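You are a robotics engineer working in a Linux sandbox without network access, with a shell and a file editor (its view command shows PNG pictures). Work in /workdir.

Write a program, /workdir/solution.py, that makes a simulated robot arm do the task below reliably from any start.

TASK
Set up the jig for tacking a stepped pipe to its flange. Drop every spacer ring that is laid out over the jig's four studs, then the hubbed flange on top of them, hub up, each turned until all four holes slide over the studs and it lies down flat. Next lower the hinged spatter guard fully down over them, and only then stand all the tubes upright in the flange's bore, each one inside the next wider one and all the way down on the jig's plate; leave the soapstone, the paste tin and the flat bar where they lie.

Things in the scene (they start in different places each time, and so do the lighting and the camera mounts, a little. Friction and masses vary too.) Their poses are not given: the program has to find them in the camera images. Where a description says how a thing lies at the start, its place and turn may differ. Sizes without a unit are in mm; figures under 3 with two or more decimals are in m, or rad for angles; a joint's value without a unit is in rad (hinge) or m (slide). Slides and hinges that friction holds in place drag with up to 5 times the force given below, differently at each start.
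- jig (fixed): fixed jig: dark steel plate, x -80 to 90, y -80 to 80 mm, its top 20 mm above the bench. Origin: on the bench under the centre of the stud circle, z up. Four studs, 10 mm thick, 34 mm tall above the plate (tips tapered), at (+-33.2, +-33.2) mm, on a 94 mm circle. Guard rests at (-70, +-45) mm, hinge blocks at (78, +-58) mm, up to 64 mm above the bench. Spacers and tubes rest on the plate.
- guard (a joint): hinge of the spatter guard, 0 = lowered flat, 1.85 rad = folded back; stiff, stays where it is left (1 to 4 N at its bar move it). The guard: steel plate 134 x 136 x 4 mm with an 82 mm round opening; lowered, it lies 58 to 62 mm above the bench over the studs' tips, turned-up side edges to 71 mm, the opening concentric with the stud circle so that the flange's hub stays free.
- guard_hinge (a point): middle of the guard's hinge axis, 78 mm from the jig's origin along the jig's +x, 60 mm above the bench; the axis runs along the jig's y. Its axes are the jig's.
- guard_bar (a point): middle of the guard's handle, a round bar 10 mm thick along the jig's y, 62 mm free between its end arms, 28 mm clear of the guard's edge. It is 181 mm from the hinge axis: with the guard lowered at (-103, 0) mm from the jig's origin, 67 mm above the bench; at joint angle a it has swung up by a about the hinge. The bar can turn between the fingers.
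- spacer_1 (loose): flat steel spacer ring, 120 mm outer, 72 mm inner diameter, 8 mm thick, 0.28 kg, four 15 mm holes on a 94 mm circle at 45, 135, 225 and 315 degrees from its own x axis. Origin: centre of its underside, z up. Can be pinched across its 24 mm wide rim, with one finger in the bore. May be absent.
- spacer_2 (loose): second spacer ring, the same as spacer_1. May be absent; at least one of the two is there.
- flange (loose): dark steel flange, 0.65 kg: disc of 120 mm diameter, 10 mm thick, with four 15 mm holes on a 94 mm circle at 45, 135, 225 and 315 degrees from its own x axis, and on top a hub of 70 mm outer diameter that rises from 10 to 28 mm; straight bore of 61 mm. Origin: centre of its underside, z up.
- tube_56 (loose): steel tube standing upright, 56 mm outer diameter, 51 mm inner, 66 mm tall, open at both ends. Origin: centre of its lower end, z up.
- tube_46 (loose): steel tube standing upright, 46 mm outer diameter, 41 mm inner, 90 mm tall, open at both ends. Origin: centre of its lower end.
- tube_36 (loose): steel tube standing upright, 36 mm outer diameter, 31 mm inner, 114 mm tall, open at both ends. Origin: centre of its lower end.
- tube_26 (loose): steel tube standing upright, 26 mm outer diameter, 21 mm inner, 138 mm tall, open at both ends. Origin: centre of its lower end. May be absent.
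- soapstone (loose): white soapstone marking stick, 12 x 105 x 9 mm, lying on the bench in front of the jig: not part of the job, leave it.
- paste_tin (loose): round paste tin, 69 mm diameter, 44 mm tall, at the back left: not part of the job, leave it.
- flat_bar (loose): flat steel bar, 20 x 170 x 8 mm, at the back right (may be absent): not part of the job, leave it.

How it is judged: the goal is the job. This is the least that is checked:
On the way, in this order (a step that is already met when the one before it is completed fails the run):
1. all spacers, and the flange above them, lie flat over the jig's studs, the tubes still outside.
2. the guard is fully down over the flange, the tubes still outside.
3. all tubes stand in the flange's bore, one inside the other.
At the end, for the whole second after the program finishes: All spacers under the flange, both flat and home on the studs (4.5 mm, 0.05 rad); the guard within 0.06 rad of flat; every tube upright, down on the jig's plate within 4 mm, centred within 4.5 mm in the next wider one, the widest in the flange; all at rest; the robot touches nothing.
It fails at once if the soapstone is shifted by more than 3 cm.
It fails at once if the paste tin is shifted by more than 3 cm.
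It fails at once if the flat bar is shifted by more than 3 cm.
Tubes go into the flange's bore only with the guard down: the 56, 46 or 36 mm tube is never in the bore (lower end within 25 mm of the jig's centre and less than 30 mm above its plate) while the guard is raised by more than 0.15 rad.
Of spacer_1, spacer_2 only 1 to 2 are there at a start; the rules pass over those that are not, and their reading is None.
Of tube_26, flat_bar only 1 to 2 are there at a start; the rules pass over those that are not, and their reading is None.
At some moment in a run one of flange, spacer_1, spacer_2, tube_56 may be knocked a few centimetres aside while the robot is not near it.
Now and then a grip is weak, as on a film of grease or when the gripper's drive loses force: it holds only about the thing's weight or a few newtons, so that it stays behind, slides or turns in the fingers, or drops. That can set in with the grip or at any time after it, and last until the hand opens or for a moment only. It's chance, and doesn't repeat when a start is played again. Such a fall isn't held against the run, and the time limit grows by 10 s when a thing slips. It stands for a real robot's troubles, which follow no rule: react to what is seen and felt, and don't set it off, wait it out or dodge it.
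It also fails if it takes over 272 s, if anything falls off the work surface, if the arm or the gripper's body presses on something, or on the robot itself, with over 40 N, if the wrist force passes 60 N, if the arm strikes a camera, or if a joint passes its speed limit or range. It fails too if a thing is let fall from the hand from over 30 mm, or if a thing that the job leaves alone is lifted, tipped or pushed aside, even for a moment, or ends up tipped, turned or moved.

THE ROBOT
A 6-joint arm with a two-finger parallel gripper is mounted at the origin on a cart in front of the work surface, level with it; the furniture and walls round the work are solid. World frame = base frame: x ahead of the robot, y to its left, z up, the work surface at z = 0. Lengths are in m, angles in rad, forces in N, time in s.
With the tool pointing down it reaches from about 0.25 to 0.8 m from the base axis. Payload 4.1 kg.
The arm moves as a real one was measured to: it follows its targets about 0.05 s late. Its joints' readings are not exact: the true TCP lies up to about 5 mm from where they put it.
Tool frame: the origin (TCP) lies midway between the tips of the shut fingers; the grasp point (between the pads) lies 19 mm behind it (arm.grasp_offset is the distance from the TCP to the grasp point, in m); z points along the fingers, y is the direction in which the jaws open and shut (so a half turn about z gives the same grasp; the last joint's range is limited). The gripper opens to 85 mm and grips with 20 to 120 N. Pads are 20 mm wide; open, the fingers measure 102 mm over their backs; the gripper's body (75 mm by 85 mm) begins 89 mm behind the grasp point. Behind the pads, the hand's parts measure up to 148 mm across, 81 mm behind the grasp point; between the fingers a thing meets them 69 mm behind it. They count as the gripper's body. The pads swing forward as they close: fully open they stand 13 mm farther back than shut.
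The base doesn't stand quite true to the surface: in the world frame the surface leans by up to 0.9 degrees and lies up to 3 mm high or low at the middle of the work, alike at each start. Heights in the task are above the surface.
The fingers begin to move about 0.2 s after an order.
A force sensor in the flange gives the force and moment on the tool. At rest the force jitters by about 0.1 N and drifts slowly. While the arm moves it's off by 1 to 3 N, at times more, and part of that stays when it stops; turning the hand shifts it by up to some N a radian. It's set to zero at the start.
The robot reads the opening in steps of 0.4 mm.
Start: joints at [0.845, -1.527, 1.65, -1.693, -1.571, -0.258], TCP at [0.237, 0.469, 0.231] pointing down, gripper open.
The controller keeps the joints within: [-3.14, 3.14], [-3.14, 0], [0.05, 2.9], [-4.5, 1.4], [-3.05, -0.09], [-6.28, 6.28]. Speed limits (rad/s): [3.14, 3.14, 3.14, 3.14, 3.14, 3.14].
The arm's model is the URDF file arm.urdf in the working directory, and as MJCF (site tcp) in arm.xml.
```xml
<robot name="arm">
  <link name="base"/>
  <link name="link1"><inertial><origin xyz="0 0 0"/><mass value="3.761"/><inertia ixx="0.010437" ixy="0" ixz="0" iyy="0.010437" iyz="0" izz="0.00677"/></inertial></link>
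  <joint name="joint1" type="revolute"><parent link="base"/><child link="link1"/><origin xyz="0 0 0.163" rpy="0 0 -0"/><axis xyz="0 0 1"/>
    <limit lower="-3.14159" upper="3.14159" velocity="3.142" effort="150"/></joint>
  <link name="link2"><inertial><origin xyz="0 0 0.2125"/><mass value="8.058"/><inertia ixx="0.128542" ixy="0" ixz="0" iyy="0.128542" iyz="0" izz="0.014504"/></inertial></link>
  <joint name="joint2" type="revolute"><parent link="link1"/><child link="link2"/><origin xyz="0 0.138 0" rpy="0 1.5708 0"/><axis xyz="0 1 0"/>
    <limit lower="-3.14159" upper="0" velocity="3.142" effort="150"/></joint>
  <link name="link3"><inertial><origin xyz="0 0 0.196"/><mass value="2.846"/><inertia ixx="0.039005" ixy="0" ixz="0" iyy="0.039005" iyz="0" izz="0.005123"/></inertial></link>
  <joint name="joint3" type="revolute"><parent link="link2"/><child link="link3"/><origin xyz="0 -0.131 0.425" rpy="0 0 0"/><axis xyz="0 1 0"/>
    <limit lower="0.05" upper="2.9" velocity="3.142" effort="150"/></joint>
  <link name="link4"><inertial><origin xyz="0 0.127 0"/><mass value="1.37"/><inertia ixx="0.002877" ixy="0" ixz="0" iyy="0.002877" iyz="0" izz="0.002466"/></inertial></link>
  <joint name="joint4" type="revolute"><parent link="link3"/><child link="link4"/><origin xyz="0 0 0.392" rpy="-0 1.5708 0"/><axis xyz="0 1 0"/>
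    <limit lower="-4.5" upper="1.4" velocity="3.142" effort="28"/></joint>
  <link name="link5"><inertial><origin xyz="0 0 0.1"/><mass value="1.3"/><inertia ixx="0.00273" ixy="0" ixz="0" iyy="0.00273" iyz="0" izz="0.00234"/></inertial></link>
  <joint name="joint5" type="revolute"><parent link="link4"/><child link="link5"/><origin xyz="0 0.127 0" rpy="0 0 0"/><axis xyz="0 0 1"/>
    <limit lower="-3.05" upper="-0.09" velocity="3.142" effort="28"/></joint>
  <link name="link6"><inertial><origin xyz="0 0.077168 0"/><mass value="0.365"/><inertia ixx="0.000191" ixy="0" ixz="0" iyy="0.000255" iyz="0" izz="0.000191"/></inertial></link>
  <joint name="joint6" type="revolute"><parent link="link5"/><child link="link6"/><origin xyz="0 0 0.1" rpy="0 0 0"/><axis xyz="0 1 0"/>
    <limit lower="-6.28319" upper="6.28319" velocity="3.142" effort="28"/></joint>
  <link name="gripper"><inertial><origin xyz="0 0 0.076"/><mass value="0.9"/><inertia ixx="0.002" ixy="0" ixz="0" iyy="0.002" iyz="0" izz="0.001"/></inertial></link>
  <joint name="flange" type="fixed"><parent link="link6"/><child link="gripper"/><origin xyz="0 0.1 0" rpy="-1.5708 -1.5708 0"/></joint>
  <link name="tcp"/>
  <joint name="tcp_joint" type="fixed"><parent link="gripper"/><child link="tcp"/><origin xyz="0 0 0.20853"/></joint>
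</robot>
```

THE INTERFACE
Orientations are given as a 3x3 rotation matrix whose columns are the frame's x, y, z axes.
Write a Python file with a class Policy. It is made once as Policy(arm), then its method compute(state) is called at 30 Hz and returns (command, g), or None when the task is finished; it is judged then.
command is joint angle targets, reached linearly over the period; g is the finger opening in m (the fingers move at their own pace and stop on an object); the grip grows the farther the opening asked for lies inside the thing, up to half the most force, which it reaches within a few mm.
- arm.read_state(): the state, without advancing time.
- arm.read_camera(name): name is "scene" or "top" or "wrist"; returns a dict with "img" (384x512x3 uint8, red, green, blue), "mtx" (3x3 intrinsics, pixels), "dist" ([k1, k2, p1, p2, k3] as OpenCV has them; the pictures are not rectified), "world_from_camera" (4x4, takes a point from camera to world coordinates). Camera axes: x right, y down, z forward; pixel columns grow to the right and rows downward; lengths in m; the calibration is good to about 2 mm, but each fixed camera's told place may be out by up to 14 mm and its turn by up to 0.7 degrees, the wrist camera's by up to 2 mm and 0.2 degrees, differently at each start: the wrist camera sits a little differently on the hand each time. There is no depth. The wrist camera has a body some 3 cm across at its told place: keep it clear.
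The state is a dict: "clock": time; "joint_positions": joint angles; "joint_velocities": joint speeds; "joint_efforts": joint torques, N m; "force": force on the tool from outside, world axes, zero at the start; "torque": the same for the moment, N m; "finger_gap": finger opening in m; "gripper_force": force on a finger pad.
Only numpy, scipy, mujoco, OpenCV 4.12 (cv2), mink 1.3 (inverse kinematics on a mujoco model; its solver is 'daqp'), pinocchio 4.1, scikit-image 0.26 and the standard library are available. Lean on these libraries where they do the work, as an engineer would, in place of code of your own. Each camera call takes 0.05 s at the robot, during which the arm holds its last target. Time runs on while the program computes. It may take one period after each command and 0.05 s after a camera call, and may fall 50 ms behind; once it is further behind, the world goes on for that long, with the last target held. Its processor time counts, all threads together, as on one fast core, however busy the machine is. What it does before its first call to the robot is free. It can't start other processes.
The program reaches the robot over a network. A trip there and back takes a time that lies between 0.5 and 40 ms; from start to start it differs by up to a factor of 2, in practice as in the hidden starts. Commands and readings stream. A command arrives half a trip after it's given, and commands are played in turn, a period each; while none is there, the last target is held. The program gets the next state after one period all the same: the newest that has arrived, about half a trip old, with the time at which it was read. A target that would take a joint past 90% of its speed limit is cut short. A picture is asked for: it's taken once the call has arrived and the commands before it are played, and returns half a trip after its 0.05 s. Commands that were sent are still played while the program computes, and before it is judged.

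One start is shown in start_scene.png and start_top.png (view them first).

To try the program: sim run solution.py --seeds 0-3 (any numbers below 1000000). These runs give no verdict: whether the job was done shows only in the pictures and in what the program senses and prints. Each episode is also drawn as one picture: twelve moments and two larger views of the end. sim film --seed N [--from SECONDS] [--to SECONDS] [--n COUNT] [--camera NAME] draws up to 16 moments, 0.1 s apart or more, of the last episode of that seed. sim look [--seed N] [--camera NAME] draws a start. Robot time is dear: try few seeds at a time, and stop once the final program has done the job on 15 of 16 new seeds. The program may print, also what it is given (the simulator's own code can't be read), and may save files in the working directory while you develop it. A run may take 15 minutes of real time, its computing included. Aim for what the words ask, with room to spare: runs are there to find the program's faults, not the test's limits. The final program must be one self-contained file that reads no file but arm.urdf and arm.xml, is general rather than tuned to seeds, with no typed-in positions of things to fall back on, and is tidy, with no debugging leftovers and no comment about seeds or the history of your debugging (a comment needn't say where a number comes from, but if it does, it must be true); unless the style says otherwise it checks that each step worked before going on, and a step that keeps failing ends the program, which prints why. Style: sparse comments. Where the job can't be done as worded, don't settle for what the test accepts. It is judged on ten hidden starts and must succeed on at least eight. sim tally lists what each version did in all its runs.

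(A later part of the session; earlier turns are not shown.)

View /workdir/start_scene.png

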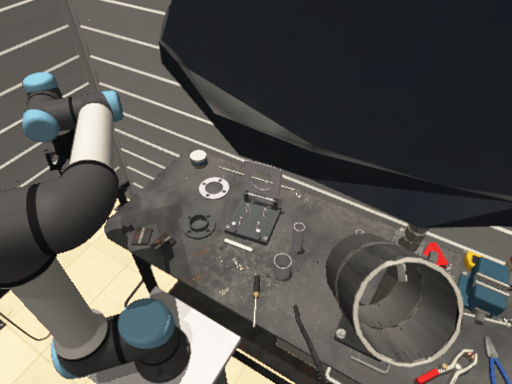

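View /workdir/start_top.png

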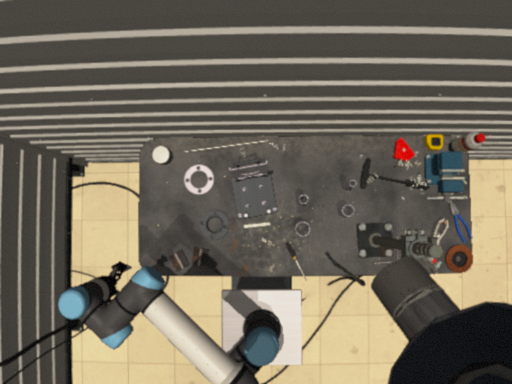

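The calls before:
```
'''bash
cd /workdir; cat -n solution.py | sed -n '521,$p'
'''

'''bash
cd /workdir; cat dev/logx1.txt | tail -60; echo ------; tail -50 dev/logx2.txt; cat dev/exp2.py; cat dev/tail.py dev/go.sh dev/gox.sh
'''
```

```text
   521	    for shape in (foot, whole):
   522	        shape.keep((shape.normals[:, :2] @ eye > 0.3 * np.linalg.norm(eye)) | (shape.points[:, 2] > 0))
   523	    U = fit(whole, T, [view], LEVEL, (2.5, 2, 1.5))
   524	    U = U if support(whole, U, [view]) > support(whole, T, [view]) - 0.02 else T
   525	    note(f"foot {((U - T)[:3, 3] / MM).round(2)} support {support(foot, U, [view]):.2f} from {support(foot, T, [view]):.2f}")
   526	    if support(foot, U, [view]) > 0.45:
   527	        return U
   528	    top = frame((0, 0, tube.height))
   529	    swings = [nudge(T @ top, np.r_[0, 0, 0, jaws * a]) @ np.linalg.inv(top) for a in np.arange(-15, 15, 0.4)]
   530	    U = max(swings, key=lambda S: support(foot, S, [view]))
   531	    note(f"SWUNG {((U - T)[:3, 3] / MM).round(2)} support {support(foot, U, [view]):.2f}")
   532	    return U if support(foot, U, [view]) > max(0.65, support(foot, T, [view]) + 0.33) else T
   533	
   534	
   535	def guard_angle(jig, views):
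   536	    """The guard's angle that best explains the pictures."""
   537	    def match(T, view):
   538	        return support(guard_shape(apply(np.linalg.inv(T), view.T[:3, 3])), T, [view], 1.4)
   539	
   540	    angles = np.arange(-0.03, 2.0, 0.01)
   541	    scores = np.convolve([np.mean([match(guard_frame(jig, a), v) for v in views]) for a in angles], (0.25, 0.5, 0.25), "same")
   542	    best = scores.argmax()
   543	    note(f"guard {angles[best]:.2f} score {scores.max():.2f} other {scores[np.abs(angles - angles[best]) > 0.08].max():.2f}")
   544	    return angles[best]
   545	
   546	
   547	def around(T, reach):
   548	    return T[:2, 3] + np.array([[-reach], [reach]])
   549	
   550	
   551	def right_metal(part, T, views, doubt=0.0):
   552	    """A spacer's face is far brighter than what lies beside it; the flange's is not."""
   553	    if part.kind == "tube":
   554	        return True
   555	    a = np.linspace(0, 2 * np.pi, 60)
   556	    ratios = []
   557	    for v in views:
   558	        uv = np.array([v.project(apply(T, np.c_[r * np.cos(a), r * np.sin(a), 0.008 + 0 * a])) for r in (0.056, 0.072)])
   559	        face, beside = v.sample(v.grey, uv) + 1
   560	        ratios += list((face / beside)[v.sample(v.clear, uv).min(axis=0) > 0.5])
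   561	    note(f"face {np.median(ratios) if ratios else 0:.2f}")
   562	    return bool(ratios) and (np.median(ratios) - 1.45) * (1 if part.kind == "spacer" else -1) > -doubt
   563	
   564	
   565	def measure(part, T, views, free):
   566	    """Refine a rough pose, finding the turn of the holes afresh. Returns the pose and its support."""
   567	    T = fit(part.outline, T, views, free, (3, 2.5, 2))
   568	    if part.kind != "tube":
   569	        turns = [T @ frame(R=rot("z", a)) for a in np.radians(np.arange(-45, 45, 1.5))]
   570	        T = max(turns, key=lambda U: support(part.shape, U, views, 1.4))
   571	    T = fit(part.shape, T, views, free, (3, 2, 2))
   572	    return T, support(part.shape, T, views)
   573	
   574	
   575	def find(part, views, box, jig, avoid):
   576	    """The pose of the part lying on the bench inside box, away from the jig and the poses in `avoid`, or None."""
   577	    found = []
   578	    for T, match in search(part.outline, views, box, count=4, cell=1.5 * MM if box is AREA else 0.9 * MM):
   579	        if match < (0.45 if part.kind == "flange" else 0.55) or any(apart(T, other) < part.radius for other in avoid):
   580	            continue
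   581	        if apart(T, jig) < 0.07 + part.radius or not right_metal(part, T, views):
   582	            continue
   583	        T, quality = measure(part, T, views, SLIDE if part.kind == "flange" else LEVEL)
   584	        note(f"find {part.name} {T[:3, 3].round(4)} match {match:.2f} support {quality:.2f}")
   585	        if abs(T[2, 3]) < 0.010 and quality > GOOD[part.kind]:
   586	            found.append((match + quality, fit(part.shape, at_height(T, 0), views, SLIDE, (2, 2)) if part.kind == "tube" else T))
   587	    return max(found, key=lambda f: f[0])[1] if found else None
   588	
   589	
   590	GOOD = {"spacer": 0.45, "flange": 0.36, "tube": 0.42}
   591	
   592	
   593	def note(text):
   594	    pass
   595	
   596	
   597	# ---------------------------------------------------------------- the job
   598	
   599	class Policy:
   600	    def __init__(self, arm):
   601	        self.arm = arm
   602	        self.kin = Kinematics()
   603	        self.bench, self.mount, self.zoom = np.eye(4), np.eye(4), 1.0
   604	        self.state = self.q = self.goal = self.jig = None
   605	        self.clutter = []
   606	        self.gap = OPEN
   607	        self.guard = 1.85
   608	        self.loose, self.stack, self.first_views = [], [], []
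   609	        self.held = self.grip = None
   610	        self.script = self.job()
   611	
   612	    def compute(self, state):
   613	        self.state = state
   614	        try:
   615	            next(self.script)
   616	        except StopIteration:
   617	            return None
   618	        except (Failure, Setback) as why:
   619	            print(f"Stopped: {why}")
   620	            return None
   621	        return self.q, self.gap
   622	
   623	    def say(self, text):
   624	        print(f"{self.state['clock']:6.1f} s  {text}")
   625	
   626	    def job(self):
   627	        self.q = np.array(self.state["joint_positions"])
   628	        self.goal = self.kin.forward(self.q)
   629	        yield from self.survey()
   630	        for part in [p for p in self.loose if p.kind != "tube"]:
   631	            yield from self.repeat(f"{part.name} on the studs", self.install, part)
   632	        yield from self.repeat("guard down", self.lower_guard)
   633	        for part in list(self.loose):
   634	            yield from self.repeat(f"{part.name} in the bore", self.install, part)
   635	
   636	    def repeat(self, what, step, *args):
   637	        for _ in range(TRIES):
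   638	            try:
   639	                yield from step(*args)
   640	                return self.say(what)
   641	            except Setback as why:
   642	                self.say(f"{what}? Not yet: {why}")
   643	        raise Failure(f"'{what}' failed {TRIES} times")
   644	
   645	    # ------------------------------------------------------------ motion
   646	
   647	    def command(self, T):
   648	        q = self.kin.inverse(self.bench @ T, self.q)
   649	        if q is None:
   650	            raise Failure(f"{T[:3, 3].round(3)} is out of reach")
   651	        self.q, self.goal = q, T
   652	
   653	    def actual(self):
   654	        return np.linalg.inv(self.bench) @ self.kin.forward(np.array(self.state["joint_positions"]))
   655	
   656	    def wait(self, seconds):
   657	        for _ in range(round(seconds / DT)):
   658	            yield
   659	
   660	    def force(self):
   661	        return np.array(self.state["force"])
   662	
   663	    def tare(self):
   664	        yield from self.wait(0.17)
   665	        readings = []
   666	        for _ in range(3):
   667	            yield
   668	            readings.append(self.force())
   669	        return np.mean(readings, axis=0)
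   670	
   671	    def holding(self):
   672	        return self.state["finger_gap"] > self.held.pinch - 0.009
   673	
   674	    def check_grip(self):
   675	        if not self.holding():
   676	            raise Setback(f"the {self.held.name} slipped out of the hand")
   677	
   678	    def move(self, T, speed=0.5, watch=False, wary=False):
   679	        """Straight move that backs off from a collision. `watch`: brake if the grip weakens. `wary`: expect contact."""
   680	        a, b = to_vector(self.goal), to_vector(T)
   681	        way, turn = np.linalg.norm((b - a)[:3]), np.abs(b - a)[3:] * (2, 2, 1)
   682	        seconds = max(1.9 * np.linalg.norm((b - a)[:2]) / speed, (70 if wary else 3.8) * way, np.sqrt(3.5 * way), 1.2 * turn.max(), np.sqrt(0.7 * turn.max()), 0.1)
   683	        before, trail = (yield from self.tare()) if wary else self.force(), [self.goal]
   684	        u, pace, weak = 0.0, 1.0, 0
   685	        while u < 1:
   686	            weak = weak + 1 if watch and self.state["gripper_force"] < FIRM else 0
   687	            if weak > 1 or pace < 1:
   688	                pace -= 0.17
   689	            if pace < 0:
   690	                raise Setback(f"the grip on the {self.held.name} gave way")
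   691	            u = min(u + pace * DT / seconds, 1)
   692	            self.command(to_pose(a + (b - a) * u ** 3 * (10 - 15 * u + 6 * u * u)))
   693	            trail.append(self.goal)
   694	            yield
   695	            felt = np.linalg.norm(self.force() - before) if wary else np.linalg.norm(self.force()) - np.linalg.norm(before)
   696	            if felt > (9 if wary else 22):
   697	                for back in trail[:-9:-1]:
   698	                    self.command(back)
   699	                    yield
   700	                raise Setback("the hand ran into something")
   701	
   702	    def obstacles(self, without=None):
   703	        # Rings count as taller while something is carried, so that it goes round them rather than over them.
   704	        things = [p.cylinder(0.04 if self.held else 0) for p in self.loose if p is not without and p is not self.held]
   705	        things += FURNITURE + self.clutter + [p.cylinder() for p in self.stack]
   706	        if self.jig is not None:
   707	            guard = guard_frame(self.jig, self.guard)
   708	            things += [(*apply(self.jig, [(x, -0.08, 0.008), (x, 0.08, 0.008)]), 0.013) for x in np.linspace(-0.07, 0.08, 9)]
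   709	            things += [(*apply(self.jig, np.array([(x, y, 0), (x, y, top)]) * MM), r * MM) for x, y, top, r in JIG_POSTS]
   710	            things += [(*apply(guard, [(x, -0.068, 0.003), (x, 0.068, 0.003)]), 0.008) for x in np.linspace(-0.181, 0, 15)]
   711	        return things
   712	
   713	    def clearance(self, poses, gap, things):
   714	        """The least distance from the arm, the hand and what it holds to the things and the wall."""
   715	        points = hand_points(gap)
   716	        if self.held:
   717	            points = np.vstack([points, apply(self.grip, self.held.hull())])
   718	        q, centres, radii = self.q, [], []
   719	        for T in poses:
   720	            q = self.kin.inverse(self.bench @ T, q)
   721	            if q is None:
   722	                return -1.0
   723	            c, r = self.kin.spheres()
   724	            centres += [c, apply(T, points)]
   725	            radii += [r, np.zeros(len(points))]
   726	        centres, radii = np.vstack(centres), np.concatenate(radii)
   727	        bench = np.where(radii > 0, centres[:, 2], 1.0)
   728	        return (np.min([WALL_X - centres[:, 0], bench] + [cylinder_distance(centres, *t) for t in things], axis=0) - radii).min()
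   729	
   730	    def route(self, T):
   731	        """The stops on the lowest way to T that is clear: up, across (perhaps round a corner) and down."""
   732	        things, routes = self.obstacles(), []
   733	        detours = [None] + [(x * r, y * r, 0, 0, 0, 0) for r in (0.05, 0.1) for x, y in ((-1, 0), (1, 0), (0, 1), (0, -1))]
   734	        for z in max(self.goal[2, 3], T[2, 3]) + np.array([0, 0.02, 0.04, 0.07, 0.1, 0.14, 0.2]):
   735	            a, b = to_vector(at_height(self.goal, z)), to_vector(at_height(T, z))
   736	            ends = self.clearance([to_pose(a), to_pose(b)], self.state["finger_gap"], things)
   737	            for detour in detours if self.held else detours[:2]:
   738	                stops = [a, b] if detour is None else [a, (a + b) / 2 + detour, b]
   739	                poses = [to_pose(v) for s, e in zip(stops, stops[1:]) for v in np.linspace(s, e, 16 // (len(stops) - 1))]
   740	                routes.append((self.clearance(poses, self.state["finger_gap"], things), [to_pose(v) for v in stops] + [T]))
   741	                if routes[-1][0] > np.clip(ends - 0.002, 0.005, 0.012):
   742	                    note(f"route room {routes[-1][0]:.3f} z {z:.3f} detour {detour}")
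   743	                    return routes[-1][1]
   744	                if ends < 0.005:
   745	                    break
   746	        note(f"route TIGHT {max(r[0] for r in routes)}")
   747	        return max(routes, key=lambda r: r[0])[1]
   748	
   749	    def travel(self, T, speed=0.5, watch=False):
   750	        for stop in self.route(T):
   751	            if not np.allclose(stop, self.goal, atol=2e-4):
   752	                yield from self.move(stop, speed, watch)
   753	
   754	    def lower(self, floor, slow, top_speed=0.03):
   755	        """Go down to the height `floor`, creeping near the heights in `slow`. Returns where contact came, or None."""
   756	        zero = yield from self.tare()
   757	        speed = 0.0
   758	        while self.goal[2, 3] > floor:
   759	            z = self.goal[2, 3]
   760	            margin = min(max(z - s - 0.003, 3 * (s - z - 0.003), 0) for s in slow)
   761	            speed = min(speed + 0.3 * DT, 0.010 + 2 * margin, top_speed)
   762	            push = self.force() - zero
   763	            if push[2] > 6:
   764	                touch = self.actual()[2, 3]
   765	                self.command(at_height(self.goal, touch + 0.0002))
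   766	                yield
   767	                return touch
   768	            side = np.linalg.norm(push[:2])
   769	            give = push[:2] / side * min((side - 4) * 3e-5, 3e-4) if side > 4 else (0, 0)
   770	            self.command(shifted(self.goal, np.r_[give, -speed * DT]))
   771	            yield
   772	        return None
   773	
   774	    def fingers(self, gap):
   775	        self.gap = gap
   776	        yield from self.wait(0.3)
   777	        recent = []
   778	        while len(recent) < 4 or (np.ptp(recent[-4:]) > 0.0005 and len(recent) < 60):
   779	            recent.append(self.state["finger_gap"])
   780	            yield
   781	
   782	    def look(self):
   783	        yield from self.wait(0.17)
   784	        gap = self.held.pinch if self.held else self.state["finger_gap"]
   785	        return View(self.arm.read_camera("wrist"), gap).place(self.bench, self.mount, self.zoom)
   786	
   787	    # ------------------------------------------------------------ finding things
   788	
   789	    def scan(self, spots):
   790	        views = []
   791	        for x, y in spots:
   792	            yield from self.move(hand((x, y, 0.29), 0.0))
   793	            views.append((yield from self.look()))
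   794	        return views
   795	
   796	    def survey(self):
   797	        views = yield from self.scan(SURVEY)
   798	        box = np.array([[0.38, -0.15], [0.68, 0.15]])
   799	        jig, match = search(JIG_ROUGH, [views[2], views[5]], box, np.arange(-0.6, 0.61, 0.03))[0]
   800	        jig = fit(JIG, jig, [views[2], views[5]])
   801	        note(f"jig {jig[:3, 3]} {heading(jig)} match {match}")
   802	        if match < 0.35:
   803	            raise Failure("the jig was not found")
< truncated lines 284-461 >
...	        self.gap = min(tube.pinch + 0.025, OPEN)
   982	        middle = apply(tube.pose, (0, 0, tube.height / 2))
   983	        yield from self.travel(hand((middle[0] - 0.04, max(middle[1], -0.22), 0.2), 0.0))
   984	        tube.pose = fit_lying(tube, tube.pose, [(yield from self.look())])
   985	        things, options = self.obstacles(tube), []
   986	        for pose in (tube.pose, tube.pose @ frame((0, 0, tube.height), rot("x", np.pi))):
   987	            for tilt in (0.65, 0.8, 0.95):
   988	                G = hand((max(0.016 - tube.radius, 0), 0, tube.height - 0.022), 0.0, -tilt) @ frame((0, 0, 0.006 + pad_setback(tube.pinch)))
   989	                way = [pose @ G, pose @ G @ frame((0, 0, -0.05)), shifted(pose @ G, (0, 0, tube.height))]
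   990	                options.append((min(self.clearance(way, self.gap, things), ROOM) - 0.01 * abs(tilt - 0.8), pose, G))
   991	        room, tube.pose, G = max(options, key=lambda o: o[0])
   992	        note(f"stand up room {room} {tube.pose[:3, 3]} {tube.pose[:3, 2]}")
   993	        if room < -0.004:
   994	            raise Failure(f"the {tube.name} lies where it cannot be gripped")
   995	        yield from self.seize(tube, G)
   996	        yield from self.set_down()
   997	
   998	    def regard_held(self, slack, over_seat=False):
   999	        """Measure how the part sits in the hand; it may have moved by `slack` since the last look."""
  1000	        part = self.held
  1001	        view = yield from self.look()
  1002	        self.check_grip()
  1003	        expected = self.goal @ self.grip
  1004	        if part.kind != "tube":
  1005	            T, quality = find_held(part, expected, view, FREE)
  1006	        elif over_seat:
  1007	            # The bore's rim could be taken for the tube's lower end, so look only for a slide along its axis.
  1008	            T, quality = find_held(part, expected, view, SINK)
  1009	        else:
  1010	            T, quality = find_held(part, expected, view, LEVEL)
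  1011	            T = fit_foot(part, T, view, self.goal[:3, 1])
  1012	        D = np.linalg.inv(expected) @ T
  1013	        note(f"held d {(D[:3, 3] / MM).round(2)} rot {Rotation.from_matrix(D[:3, :3]).as_rotvec().round(4)} support {quality:.2f}")
  1014	        if quality > GOOD[part.kind]:
  1015	            self.grip = np.linalg.inv(self.goal) @ T
  1016	        if quality <= GOOD[part.kind] or np.linalg.norm(D[:3, 3]) > slack or lean(D) > 15 * slack:
  1017	            raise Setback(f"the {part.name} has moved in the hand")
  1018	        if self.state["gripper_force"] < FIRM and apart(T, self.jig) > 0.1:
  1019	            raise Setback(f"the grip on the {part.name} is weak")
  1020	        return view
  1021	
  1022	    def release(self):
  1023	        part, self.held = self.held, None
  1024	        yield from self.fingers(min(part.pinch + 0.014, OPEN))
  1025	        yield from self.move(shifted(self.goal, (0, 0, 0.035)))
  1026	
  1027	    def clear_spot(self, part):
  1028	        """The nearest pose in which the held part can be left on the bench."""
  1029	        now, things = self.goal @ self.grip, self.obstacles()
  1030	        spots = [now[:2, 3]] + [(x, y) for x in np.arange(0.42, 0.65, 0.04) for y in np.arange(-0.3, 0.39, 0.04)]
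  1031	        for spot in sorted(spots, key=lambda p: np.linalg.norm(p - now[:2, 3])):
  1032	            for turn in (0, 1.2, -1.2, np.pi) if part.kind == "tube" else (0,):
  1033	                pose = frame((*spot, 0), rot("z", heading(now) + turn))
  1034	                need = 0.004 if spot is spots[0] and lean(now) < 0.2 else ROOM
  1035	                if self.clearance([pose @ np.linalg.inv(self.grip)], part.pinch + 0.014, things) > need:
  1036	                    return pose
  1037	        raise Failure(f"there is no room to put the {part.name} down")
  1038	
  1039	    def set_down(self):
  1040	        """Free the hand: stand the part on the nearest clear spot, or note where it was lost."""
  1041	        part, now = self.held, self.goal @ self.grip
  1042	        part.pose = frame((*apply(now, (0, 0, part.height / 2))[:2], 0), rot("z", heading(now)))
  1043	        if self.holding():
  1044	            part.pose = self.clear_spot(part)
  1045	            T = part.pose @ np.linalg.inv(self.grip)
  1046	            if apart(part.pose, now) > MM or lean(now) > 0.03:
  1047	                yield from self.travel(shifted(T, (0, 0, 0.016)), part.pace())
  1048	            yield from self.lower(T[2, 3] - 0.006, T[2, 3] + np.array([0, 0.006, 0.012]), 0.06)
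  1049	        yield from self.release()
  1050	
  1051	    def seat(self, part):
  1052	        """The part's final pose, and the height at which its lower face enters the studs or the bore."""
  1053	        if part.kind == "tube":
  1054	            outer = self.stack[-1]
  1055	            top = apply(outer.pose, (0, 0, outer.height))
  1056	            return frame((top[0], top[1], PLATE)), top[2]
  1057	        return self.jig @ frame((0, 0, PLATE + 0.008 * len(self.stack))), STUD_TOP
  1058	
  1059	    def hand_for(self, part, seat):
  1060	        """The hand pose that puts the held part at `seat`, turned as its symmetry allows."""
  1061	        if part.kind == "tube":
  1062	            return seat @ frame(R=rot("z", heading(self.goal @ self.grip))) @ np.linalg.inv(self.grip)
  1063	        poses = [seat @ frame(R=rot("z", k * np.pi / 2)) @ np.linalg.inv(self.grip) for k in range(4)]
  1064	        return min(poses, key=lambda T: abs(to_vector(T)[5] - np.pi - heading(self.jig)))
  1065	
  1066	    def bring(self, part, seat, height):
  1067	        """Carry the part just above the bench to the jig's side, and only there lift it to `height`."""
  1068	        T, things, options = self.hand_for(part, seat), self.obstacles(), []
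  1069	        side = np.sign(apply(np.linalg.inv(self.jig), part.pose[:3, 3])[1])
  1070	        low = {"spacer": 0.034, "flange": 0.016, "tube": 0.026}[part.kind]
  1071	        for x in (0, -0.04, 0.04, -0.08) if part.kind == "tube" else (-0.02, -0.06):
  1072	            spot = self.jig @ frame((x, side * (0.105 + part.radius), 0))
  1073	            facing = heading(self.jig) + np.arctan2(-side * 0.13, -x) - to_vector(T)[5]
  1074	            for turn in facing + np.array([0, -0.5, 0.5, np.pi]) if part.kind == "tube" else [0.0]:
  1075	                over = frame(seat[:3, 3], rot("z", turn)) @ frame(-seat[:3, 3]) @ T
  1076	                beside = shifted(over, spot[:3, 3] - seat[:3, 3])
  1077	                high = shifted(beside, (0, 0, height))
  1078	                room = self.clearance([shifted(high, u * (seat - spot)[:3, 3] * (1, 1, 0)) for u in np.linspace(0, 1, 5)], part.pinch, things)
  1079	                room = min(room, self.clearance([over], part.pinch + 0.014, FURNITURE + [p.cylinder() for p in self.loose if p is not part]))
  1080	                free = self.clearance([shifted(beside, (0, 0, z)) for z in (low, (low + height) / 2)], part.pinch, things) > 0.01
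  1081	                merit = 20 * min(room, 0.008) + 0.05 * free - 0.1 * apart(spot, part.pose) - 0.01 * abs(turn - facing) * (part.kind == "tube")
  1082	                options.append((merit, free, shifted(beside, (0, 0, low)), high))
  1083	        _, free, beside, high = max(options, key=lambda o: o[0])
  1084	        note(f"stage {beside[:3, 3]} free {free} yaw {to_vector(high)[5]:.2f}")
  1085	        if free:
  1086	            yield from self.travel(beside, part.pace(), watch=True)
  1087	        yield from self.travel(high, part.pace(), watch=True)
  1088	
  1089	    def sight_bore(self, view):
  1090	        """Measure again whatever forms the bore, since it can shift within its play."""
  1091	        outer = self.stack[-1]
  1092	        if view.edges(outer.outline if outer.kind == "tube" else HUB, outer.pose, 4).seen.mean() < 0.9:
  1093	            return False
  1094	        if outer.kind == "tube":
  1095	            pose = find_seated(outer, outer.pose, view)
  1096	        else:
  1097	            pose = fit(HUB, outer.pose, [view], SLIDE, (3, 2))
  1098	            note(f"hub {(pose[:3, 3] - outer.pose[:3, 3]) / MM} {support(HUB, pose, [view])}")
  1099	            pose = pose if support(HUB, pose, [view]) > 0.5 else None
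  1100	        if pose is not None:
  1101	            outer.pose = pose
  1102	        return pose is not None
  1103	
  1104	    def place(self, part):
  1105	        """Carry the held part to its seat and lower it."""
  1106	        seat, entry = self.seat(part)
  1107	        height = max(entry, 0.07) + 0.012
  1108	        yield from self.move(shifted(self.goal, (0, 0, 0.012)), watch=True)
  1109	        yield from self.regard_held(0.007)
  1110	        yield from self.bring(part, seat, height)
  1111	        sighted = part.kind != "tube" or self.sight_bore((yield from self.regard_held(0.011)))
  1112	        rings = [(r * np.cos(a), r * np.sin(a)) for r, n in ((0.002, 5), (0.004, 7)) for a in np.arange(n) * 2 * np.pi / n]
  1113	        for k, (dx, dy) in enumerate([(0, 0), (0, 0)] + rings):
  1114	            if part.kind == "tube" and (k == 1 or k == 0 and not sighted):
  1115	                T = shifted(self.hand_for(part, seat), (0, 0, height - seat[2, 3]))
  1116	                yield from self.move(at_height(self.goal, T[2, 3]))
  1117	                yield from self.move(shifted(T, -0.05 * rot("z", to_vector(T)[5])[:, 0]))
  1118	                self.sight_bore((yield from self.regard_held(0.011)))
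  1119	            seat, entry = self.seat(part)
  1120	            above = shifted(seat, (dx, dy, entry - seat[2, 3] + 0.006))
  1121	            if apart(self.goal @ self.grip, above) > 0.01:
  1122	                yield from self.move(self.hand_for(part, at_height(above, height)))
  1123	                yield from self.regard_held(0.011, over_seat=True)
  1124	            yield from self.move(self.hand_for(part, above))
  1125	            T = self.goal
  1126	            rim, home = T[2, 3] - 0.006, T[2, 3] - above[2, 3] + seat[2, 3]
  1127	            touch = yield from self.lower(home - 0.006, [rim, home - 0.001], 0.05 if part.kind == "tube" else 0.025)
  1128	            note(f"touch {None if touch is None else round((touch - home) / MM, 2)} rim {(rim - home) / MM:.1f} at {dx:.4f} {dy:.4f} drift {(self.goal[:2, 3] - T[:2, 3]) / MM}")
  1129	            if touch is None or touch < home + 0.006:
  1130	                return
  1131	            self.check_grip()
  1132	            yield from self.move(at_height(self.goal, max(rim, touch) + 0.007))
  1133	            yield from self.regard_held(0.02, over_seat=True)
  1134	        raise Setback(f"the {part.name} does not go in")
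  1135	
  1136	    def inspect(self, part):
  1137	        """Look down on the jig, twice if need be; if the part is home, move it to the stack."""
  1138	        seat, _ = self.seat(part)
  1139	        yaw = to_vector(self.goal)[5] if part.kind == "tube" else heading(self.jig) + np.pi
  1140	        for turn, rise in ((0, 0.04), (-0.8, 0.06)):
  1141	            T = hand(seat[:3, 3] + (0, 0, part.height + rise), yaw + turn) @ frame((-0.04 * (part.kind == "tube"), 0, 0))
  1142	            yield from self.travel(at_height(T, max(T[2, 3], 0.10)))
  1143	            pose = find_seated(part, seat, (yield from self.look()))
  1144	            if pose is not None:
  1145	                part.pose = pose
  1146	                self.loose.remove(part)
  1147	                self.stack.append(part)
  1148	                return True
  1149	        return False
  1150	
  1151	    def install(self, part):
  1152	        if self.held:
  1153	            yield from self.set_down()
  1154	            if apart(part.pose, self.jig) < 0.06 and (yield from self.inspect(part)):
  1155	                return
  1156	        yield from self.pick(part)
  1157	        yield from self.place(part)
  1158	        part.pose = self.goal @ self.grip
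  1159	        yield from self.release()
  1160	        if not (yield from self.inspect(part)):
  1161	            part.pose = frame((*part.pose[:2, 3], 0))
  1162	            raise Setback(f"the {part.name} is not home")
  1163	
  1164	    # ------------------------------------------------------------ the guard
  1165	
  1166	    def measure_guard(self):
  1167	        self.gap = OPEN
  1168	        height = max(0.16, apply(guard_frame(self.jig, self.guard), BAR)[2] + 0.04)
  1169	        views = []
  1170	        for x in (0.045, 0.0):
  1171	            yield from self.travel(self.jig @ hand((x - 0.04 * (self.guard < 1), -0.02, height), np.pi / 2))
  1172	            views.append((yield from self.look()))
  1173	        self.guard = guard_angle(self.jig, views)
  1174	
  1175	    def bar_pose(self, angle):
  1176	        bar = apply(guard_frame(self.jig, angle), BAR)
  1177	        return frame(bar, self.jig[:3, :3] @ rot("y", -0.3) @ rot("z", np.pi / 2) @ DOWN) @ frame((0, 0, 0.012))
  1178	
  1179	    def lower_guard(self):
  1180	        yield from self.measure_guard()
  1181	        if self.guard > 0.03:
  1182	            self.gap = 0.032
  1183	            T = self.bar_pose(self.guard)
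  1184	            yield from self.travel(T @ frame((0, 0, -0.045)))
  1185	            yield from self.move(T, 0.1)
  1186	            zero = yield from self.tare()
  1187	            yield from self.fingers(0.0)
  1188	            note(f"bar gap {self.state['finger_gap']} {self.force() - zero}")
  1189	            yield from self.swing(zero)
  1190	            yield from self.fingers(0.03)
  1191	            yield from self.move(self.goal @ frame((0, 0, -0.05)))
  1192	            yield from self.measure_guard()
  1193	        if self.guard > 0.03:
  1194	            raise Setback(f"the guard stands at {self.guard:.2f} rad")
  1195	
  1196	    def swing(self, zero):
  1197	        """Draw the bar along its arc, giving way to forces across the arc, until the guard is on its rests."""
  1198	        give, rate, drag = np.zeros(3), 0.0, 20.0
  1199	        while self.guard > -0.04 and self.state["gripper_force"] > FIRM / 2 and np.linalg.norm(give) < 0.012:
  1200	            R = guard_frame(self.jig, self.guard)[:3, :3]
  1201	            push = R.T @ (self.force() - zero)
  1202	            if self.guard < 0.06 and push[2] > drag + 8 or np.linalg.norm(push) > 34:
  1203	                break
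  1204	            if self.guard > 0.08:
  1205	                drag = push[2]
  1206	            give[:2] += np.clip(np.sign(push[:2]) * np.maximum(np.abs(push[:2]) - 4, 0) * 2e-5, -3e-4, 3e-4)
  1207	            rate = min(rate + 0.8 * DT, 0.5, 0.04 + 2.5 * max(self.guard - 0.03, 0))
  1208	            self.guard -= rate * DT
  1209	            self.command(shifted(self.bar_pose(self.guard), R @ give))
  1210	            yield
  1211	        note(f"swing end {self.guard:.3f} give {give / MM} drag {drag}")
  1212	        self.command(self.actual())
  1213	        self.guard = max(self.guard, 0.0)
```

```text
      40.2      face 1.82
      40.2      askew [0.4921 0.0614 0.0375] lean 0.35 match 0.93 support 0.94
      40.2      face 1.82
      40.2      askew [0.4921 0.0614 0.0375] lean 0.35 match 0.93 support 0.94
      40.2      face 1.82
      40.2      askew [0.4921 0.0614 0.0375] lean 0.35 match 0.93 support 0.94
      40.2      face 1.82
      40.2      askew [0.4921 0.0614 0.0375] lean 0.35 match 0.93 support 0.94
      40.2      face 1.82
      40.2      askew [0.4921 0.0614 0.0375] lean 0.35 match 0.93 support 0.94
      40.2      face 1.82
      40.2      askew [0.4921 0.0614 0.0375] lean 0.35 match 0.93 support 0.94
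      40.2      face 1.82
      40.2      askew [0.4921 0.0614 0.0375] lean 0.35 match 0.93 support 0.94
      40.2      face 1.82
      40.2      askew [0.4921 0.0614 0.0375] lean 0.35 match 0.93 support 0.94
      40.2      face 1.82
      40.2      askew [0.4921 0.0614 0.0375] lean 0.35 match 0.92 support 0.94
      40.2      face 1.82
      40.2      askew [0.4921 0.0614 0.0375] lean 0.35 match 0.92 support 0.94
      40.2      face 1.82
      40.2      askew [0.4921 0.0614 0.0375] lean 0.35 match 0.92 support 0.94
      40.2      face 1.82
      40.2      askew [0.4921 0.0614 0.0375] lean 0.35 match 0.92 support 0.94
      40.2      face 1.82
      40.2      askew [0.4921 0.0614 0.0375] lean 0.35 match 0.91 support 0.94
      40.2      face 1.82
      40.2      grasp room 0.001 tilt 0.00 yaw 3.73
      40.2      route room 0.100 z 0.290 detour None
      52.0      gap 0.019745 force 63.22535145358415 [10.4536  4.6326  0.6796]
      52.5 s  spacer on the studs? Not yet: the grip on the spacer gave way
      52.5      route room 0.007 z 0.093 detour None
      57.9      grasp room 0.080 tilt 0.00 yaw 3.73
      57.9      route room 0.078 z 0.085 detour None
      58.5      route room 0.196 z 0.290 detour None
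      64.1      route room 0.181 z 0.290 detour None
      65.1      askew [0.4828 0.2327 0.0898] lean 0.49 match 0.26 support 0.17
      65.1      askew [0.4197 0.2192 0.0788] lean 0.47 match 0.24 support 0.16
      65.1      askew [0.4828 0.2328 0.0893] lean 0.49 match 0.24 support 0.16
      65.1      askew [0.4827 0.2304 0.0915] lean 0.56 match 0.24 support 0.16
      65.1      askew [0.4298 0.223  0.1098] lean 0.64 match 0.24 support 0.14
      65.1      askew [0.4826 0.2321 0.0869] lean 0.50 match 0.24 support 0.16
      65.1      askew [0.4303 0.2174 0.1098] lean 0.71 match 0.24 support 0.17
      65.1      askew [0.4672 0.2327 0.0098] lean 0.54 match 0.23 support 0.18
      65.1      askew [0.4683 0.2322 0.0158] lean 0.53 match 0.23 support 0.18
      65.1      askew [0.4687 0.232  0.0201] lean 0.52 match 0.23 support 0.18
      65.1      askew [0.4303 0.2173 0.1098] lean 0.71 match 0.23 support 0.17
      65.1      askew [0.4688 0.2319 0.0209] lean 0.52 match 0.23 support 0.19
      65.1      askew [0.5165 0.2247 0.0653] lean 0.51 match 0.23 support 0.16
      65.1      askew [0.4686 0.2321 0.0186] lean 0.53 match 0.23 support 0.18
      65.1      askew [0.4297 0.2231 0.1103] lean 0.66 match 0.23 support 0.14
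      65.1      askew [0.4685 0.2324 0.015 ] lean 0.17 match 0.23 support 0.16
      65.1      route room 0.199 z 0.290 detour None
      68.7      route room 0.140 z 0.290 detour None
      69.7      route room 0.070 z 0.290 detour None
      71.0      route room 0.070 z 0.290 detour None
    Stopped: the spacer is nowhere to be seen
    TAG 1415686369
seed 4 drawn, picture: /workdir/pics/film_35_4.png
1 run
------
     129.6      touch -0.45 rim 44.0 at 0.0000 0.0000 drift [0. 0.]
     130.4      route room 0.046 z 0.126 detour None
     131.4      seated tube_56 d [-0.14  1.03  0.  ] lean 0.000 support 1.00
     131.4 s  tube_56 in the bore
     131.4      grasp room 0.057 tilt 0.00 yaw 1.21
     131.4      route room 0.044 z 0.126 detour None
     132.8      find tube_46 [ 0.3819 -0.2048 -0.003 ] match 0.98 support 0.99
     135.3      gap 0.042003 force 59.44175507873297 [-1.3463  0.8501 12.586 ]
     135.7      foot [0.04 0.01 0.05] support 0.72 from 0.70
     135.7      held d [-0.49 -0.68 -3.54] rot [ 0.     -0.      0.0007] support 0.99
     135.7      stage [ 0.4383 -0.1282  0.0981] free True yaw 0.97
     135.7      route room 0.026 z 0.098 detour None
     137.0      route room 0.046 z 0.170 detour None
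     137.7      foot [0.04 0.02 0.1 ] support 0.82 from 0.84
     137.7      held d [0.03 0.03 0.17] rot [ 0. -0.  0.] support 0.99
     138.6      foot [-0.04 -0.11 -0.2 ] support 0.72 from 0.70
     138.6      held d [0.02 0.07 0.02] rot [ 0. -0.  0.] support 0.98
     138.6      seated tube_56 d [-0.07  0.06  0.  ] lean 0.000 support 1.00
     139.3      held d [ 0.    0.   -0.01] rot [-0.  0. -0.] support 0.96
     142.8      touch -1.05 rim 66.0 at 0.0000 0.0000 drift [0. 0.]
     143.7      route room 0.046 z 0.150 detour None
     144.6      seated tube_46 d [-0.18  0.07  0.  ] lean 0.000 support 0.91
     144.6 s  tube_46 in the bore
     144.6      grasp room 0.045 tilt 0.00 yaw 1.11
     144.6      route room 0.041 z 0.150 detour None
     146.2      find tube_36 [ 0.5882 -0.3123 -0.0011] match 0.98 support 0.99
     148.6      gap 0.031951 force 61.3928229175508 [-0.7613  0.6187  5.8969]
     152.6 s  tube_36 in the bore? Not yet: INJECTED
     153.7      grasp room 0.063 tilt 0.00 yaw 1.11
     153.7      route room 0.067 z 0.199 detour None
     155.4      route room 0.099 z 0.290 detour None
     157.7      route room 0.122 z 0.290 detour None
     158.7      lying [ 0.6596 -0.2013  0.018 ] [-0.5337 -0.8456  0.    ] match 0.78 now 0.78 before 0.18
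     158.7      lying [ 0.3995 -0.3706  0.018 ] [-0.0111 -0.9999  0.    ] match 0.58 now 0.55 before 0.41
     158.7      lying [ 0.5676 -0.4116  0.018 ] [ 0.9984 -0.0565  0.    ] match 0.58 now 0.44 before 0.40
     158.7      lying [ 0.6703 -0.1844  0.018 ] [-0.5359 -0.8443  0.    ] match 0.56 now 0.49 before 0.12
     158.7      lying [ 0.6042 -0.4466  0.018 ] [ 0.9797 -0.2002  0.    ] match 0.54 now 0.43 before 0.51
     158.7      lying [ 0.7097 -0.1154  0.018 ] [ 0.2852 -0.9585  0.    ] match 0.53 now 0.19 before 0.38
     158.7      lying [0.4511 0.1155 0.018 ] [ 0.9945 -0.1047  0.    ] match 0.52 now 0.36 before 0.19
     158.7      lying [0.7418 0.1347 0.018 ] [ 0.109 -0.994  0.   ] match 0.51 now 0.41 before 0.76
     158.7      lying [ 0.322  -0.1028  0.018 ] [-0.9131 -0.4078  0.    ] match 0.51 now 0.42 before 0.34
     158.7      lying [ 0.342  -0.0928  0.018 ] [-0.9131 -0.4078  0.    ] match 0.50 now 0.49 before 0.38
     158.7      lying [ 0.3966 -0.3569  0.018 ] [ 0.0526 -0.9986  0.    ] match 0.50 now 0.59 before 0.30
     158.7      lying [ 0.3994 -0.4038  0.018 ] [ 0.0428 -0.9991  0.    ] match 0.49 now 0.61 before 0.36
     158.7      route room 0.111 z 0.290 detour None
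     161.6      stand up room -0.01884055224351801 [ 0.5993 -0.2977  0.018 ] [ 0.5123  0.8588 -0.    ]
    Stopped: the tube_36 lies where it cannot be gripped
    TAG 1082508030
seed 6 drawn, picture: /workdir/pics/film_34_6.png
1 run

class Policy(Policy):
    done = ()
    def place(self, part):
        if part.name not in PLAN or part.name in self.done:
            return (yield from super().place(part))
        self.done += (part.name,)
        yield from self.move(shifted(self.goal, (0, 0, 0.02)))
        if part.kind == 'tube':
            seat, _ = self.seat(part)
            side = self.jig @ frame((0, -0.19, 0))
            T = self.goal @ self.grip
            d = np.array(PLAN[part.name][:2] + (0,)); d = d / np.linalg.norm(d)
            ax = self.goal[:3, 1] * np.sign(np.cross(self.goal[:3, 1], (0, 0, 1)) @ d)
            U = frame(T[:3, 3], Rotation.from_rotvec(ax * PLAN[part.name][2]).as_matrix() @ T[:3, :3])
            yield from self.move(U @ np.linalg.inv(self.grip))
            yield from self.fingers(OPEN); yield from self.wait(.5)
        else:
            x, y, a = PLAN[part.name]
            T = self.hand_for(part, self.jig @ frame((x, y, 0.075), rot('z', a)))
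            yield from self.travel(T)
            yield from self.lower(T[2, 3] - 0.03, [T[2, 3] - .02])
            yield from self.fingers(min(part.pinch + .012, OPEN)); yield from self.wait(.5)
        yield from self.move(shifted(self.goal, (0, 0, .06)))
        yield from self.fingers(0.0)
        raise Setback('INJECTED')
    def compute(self, st):
        r = super().compute(st)
        if r is not None and BARSLIP and self.gap == 0.0 and len(self.stack) and self.guard < BARSLIP[0]:
            self.n = getattr(self, 'n', 0) + 1
            if self.n > 25: BARSLIP.pop(0); self.n = 0
            return r[0], 0.0105
        return r

# ---- dev logging
import pickle, time
np.set_printoptions(precision=4, suppress=True, linewidth=160)
_P = Policy
_cur = [None]
def note(text):
    print(f"{_cur[0].state['clock']:6.1f}      {text}")
class _Arm:
    def __init__(s, a, p): s.a, s.p = a, p
    def read_camera(s, n):
        c = s.a.read_camera(n); p = s.p
        p.shots.append(dict(c, name=n, t=p.state['clock'], gap=p.state['finger_gap'], bench=p.bench, mount=p.mount, zoom=p.zoom, jig=p.jig, goal=p.goal, grip=p.grip, held=p.held.name if p.held else None))
        return c
class Policy(_P):
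    def __init__(s, arm):
        s.shots, s.trace = [], []
        super().__init__(_Arm(arm, s)); _cur[0] = s
        s.tag = str(np.random.default_rng().integers(10**9) + int(time.time_ns() % 10**9))
    def compute(s, st):
        try:
            r = super().compute(st)
        except Exception:
            import traceback; print(traceback.format_exc()); r = None
        s.trace.append(np.r_[st['clock'], st['force'], st['torque'], st['finger_gap'], st['gripper_force'], s.goal[:3, 3], s.actual()[:3, 3], s.gap, s.held is not None])
        if r is None or st['clock'] > 270:
            pickle.dump((s.shots, np.array(s.trace)), open(f'dev/d/r{s.tag}.pkl', 'wb')); print('TAG', s.tag); return None
        return r
#!/bin/bash
cd /workdir; cat solution.py dev/tail.py > dev/run.py
for s in "$@"; do echo $s; done | xargs -P 4 -I{} sh -c 'sim run dev/run.py --seeds {} > dev/log{}.txt 2>&1; t=$(grep -o "TAG [0-9]*" dev/log{}.txt | cut -d" " -f2); [ -n "$t" ] && mv dev/d/r$t.pkl dev/d/e{}.pkl; true'
#!/bin/bash
cd /workdir; sim run $1 --seeds $2 > dev/log$3.txt 2>&1; t=$(grep -o "TAG [0-9]*" dev/log$3.txt | cut -d" " -f2); [ -n "$t" ] && mv dev/d/r$t.pkl dev/d/e$3.pkl; true
```

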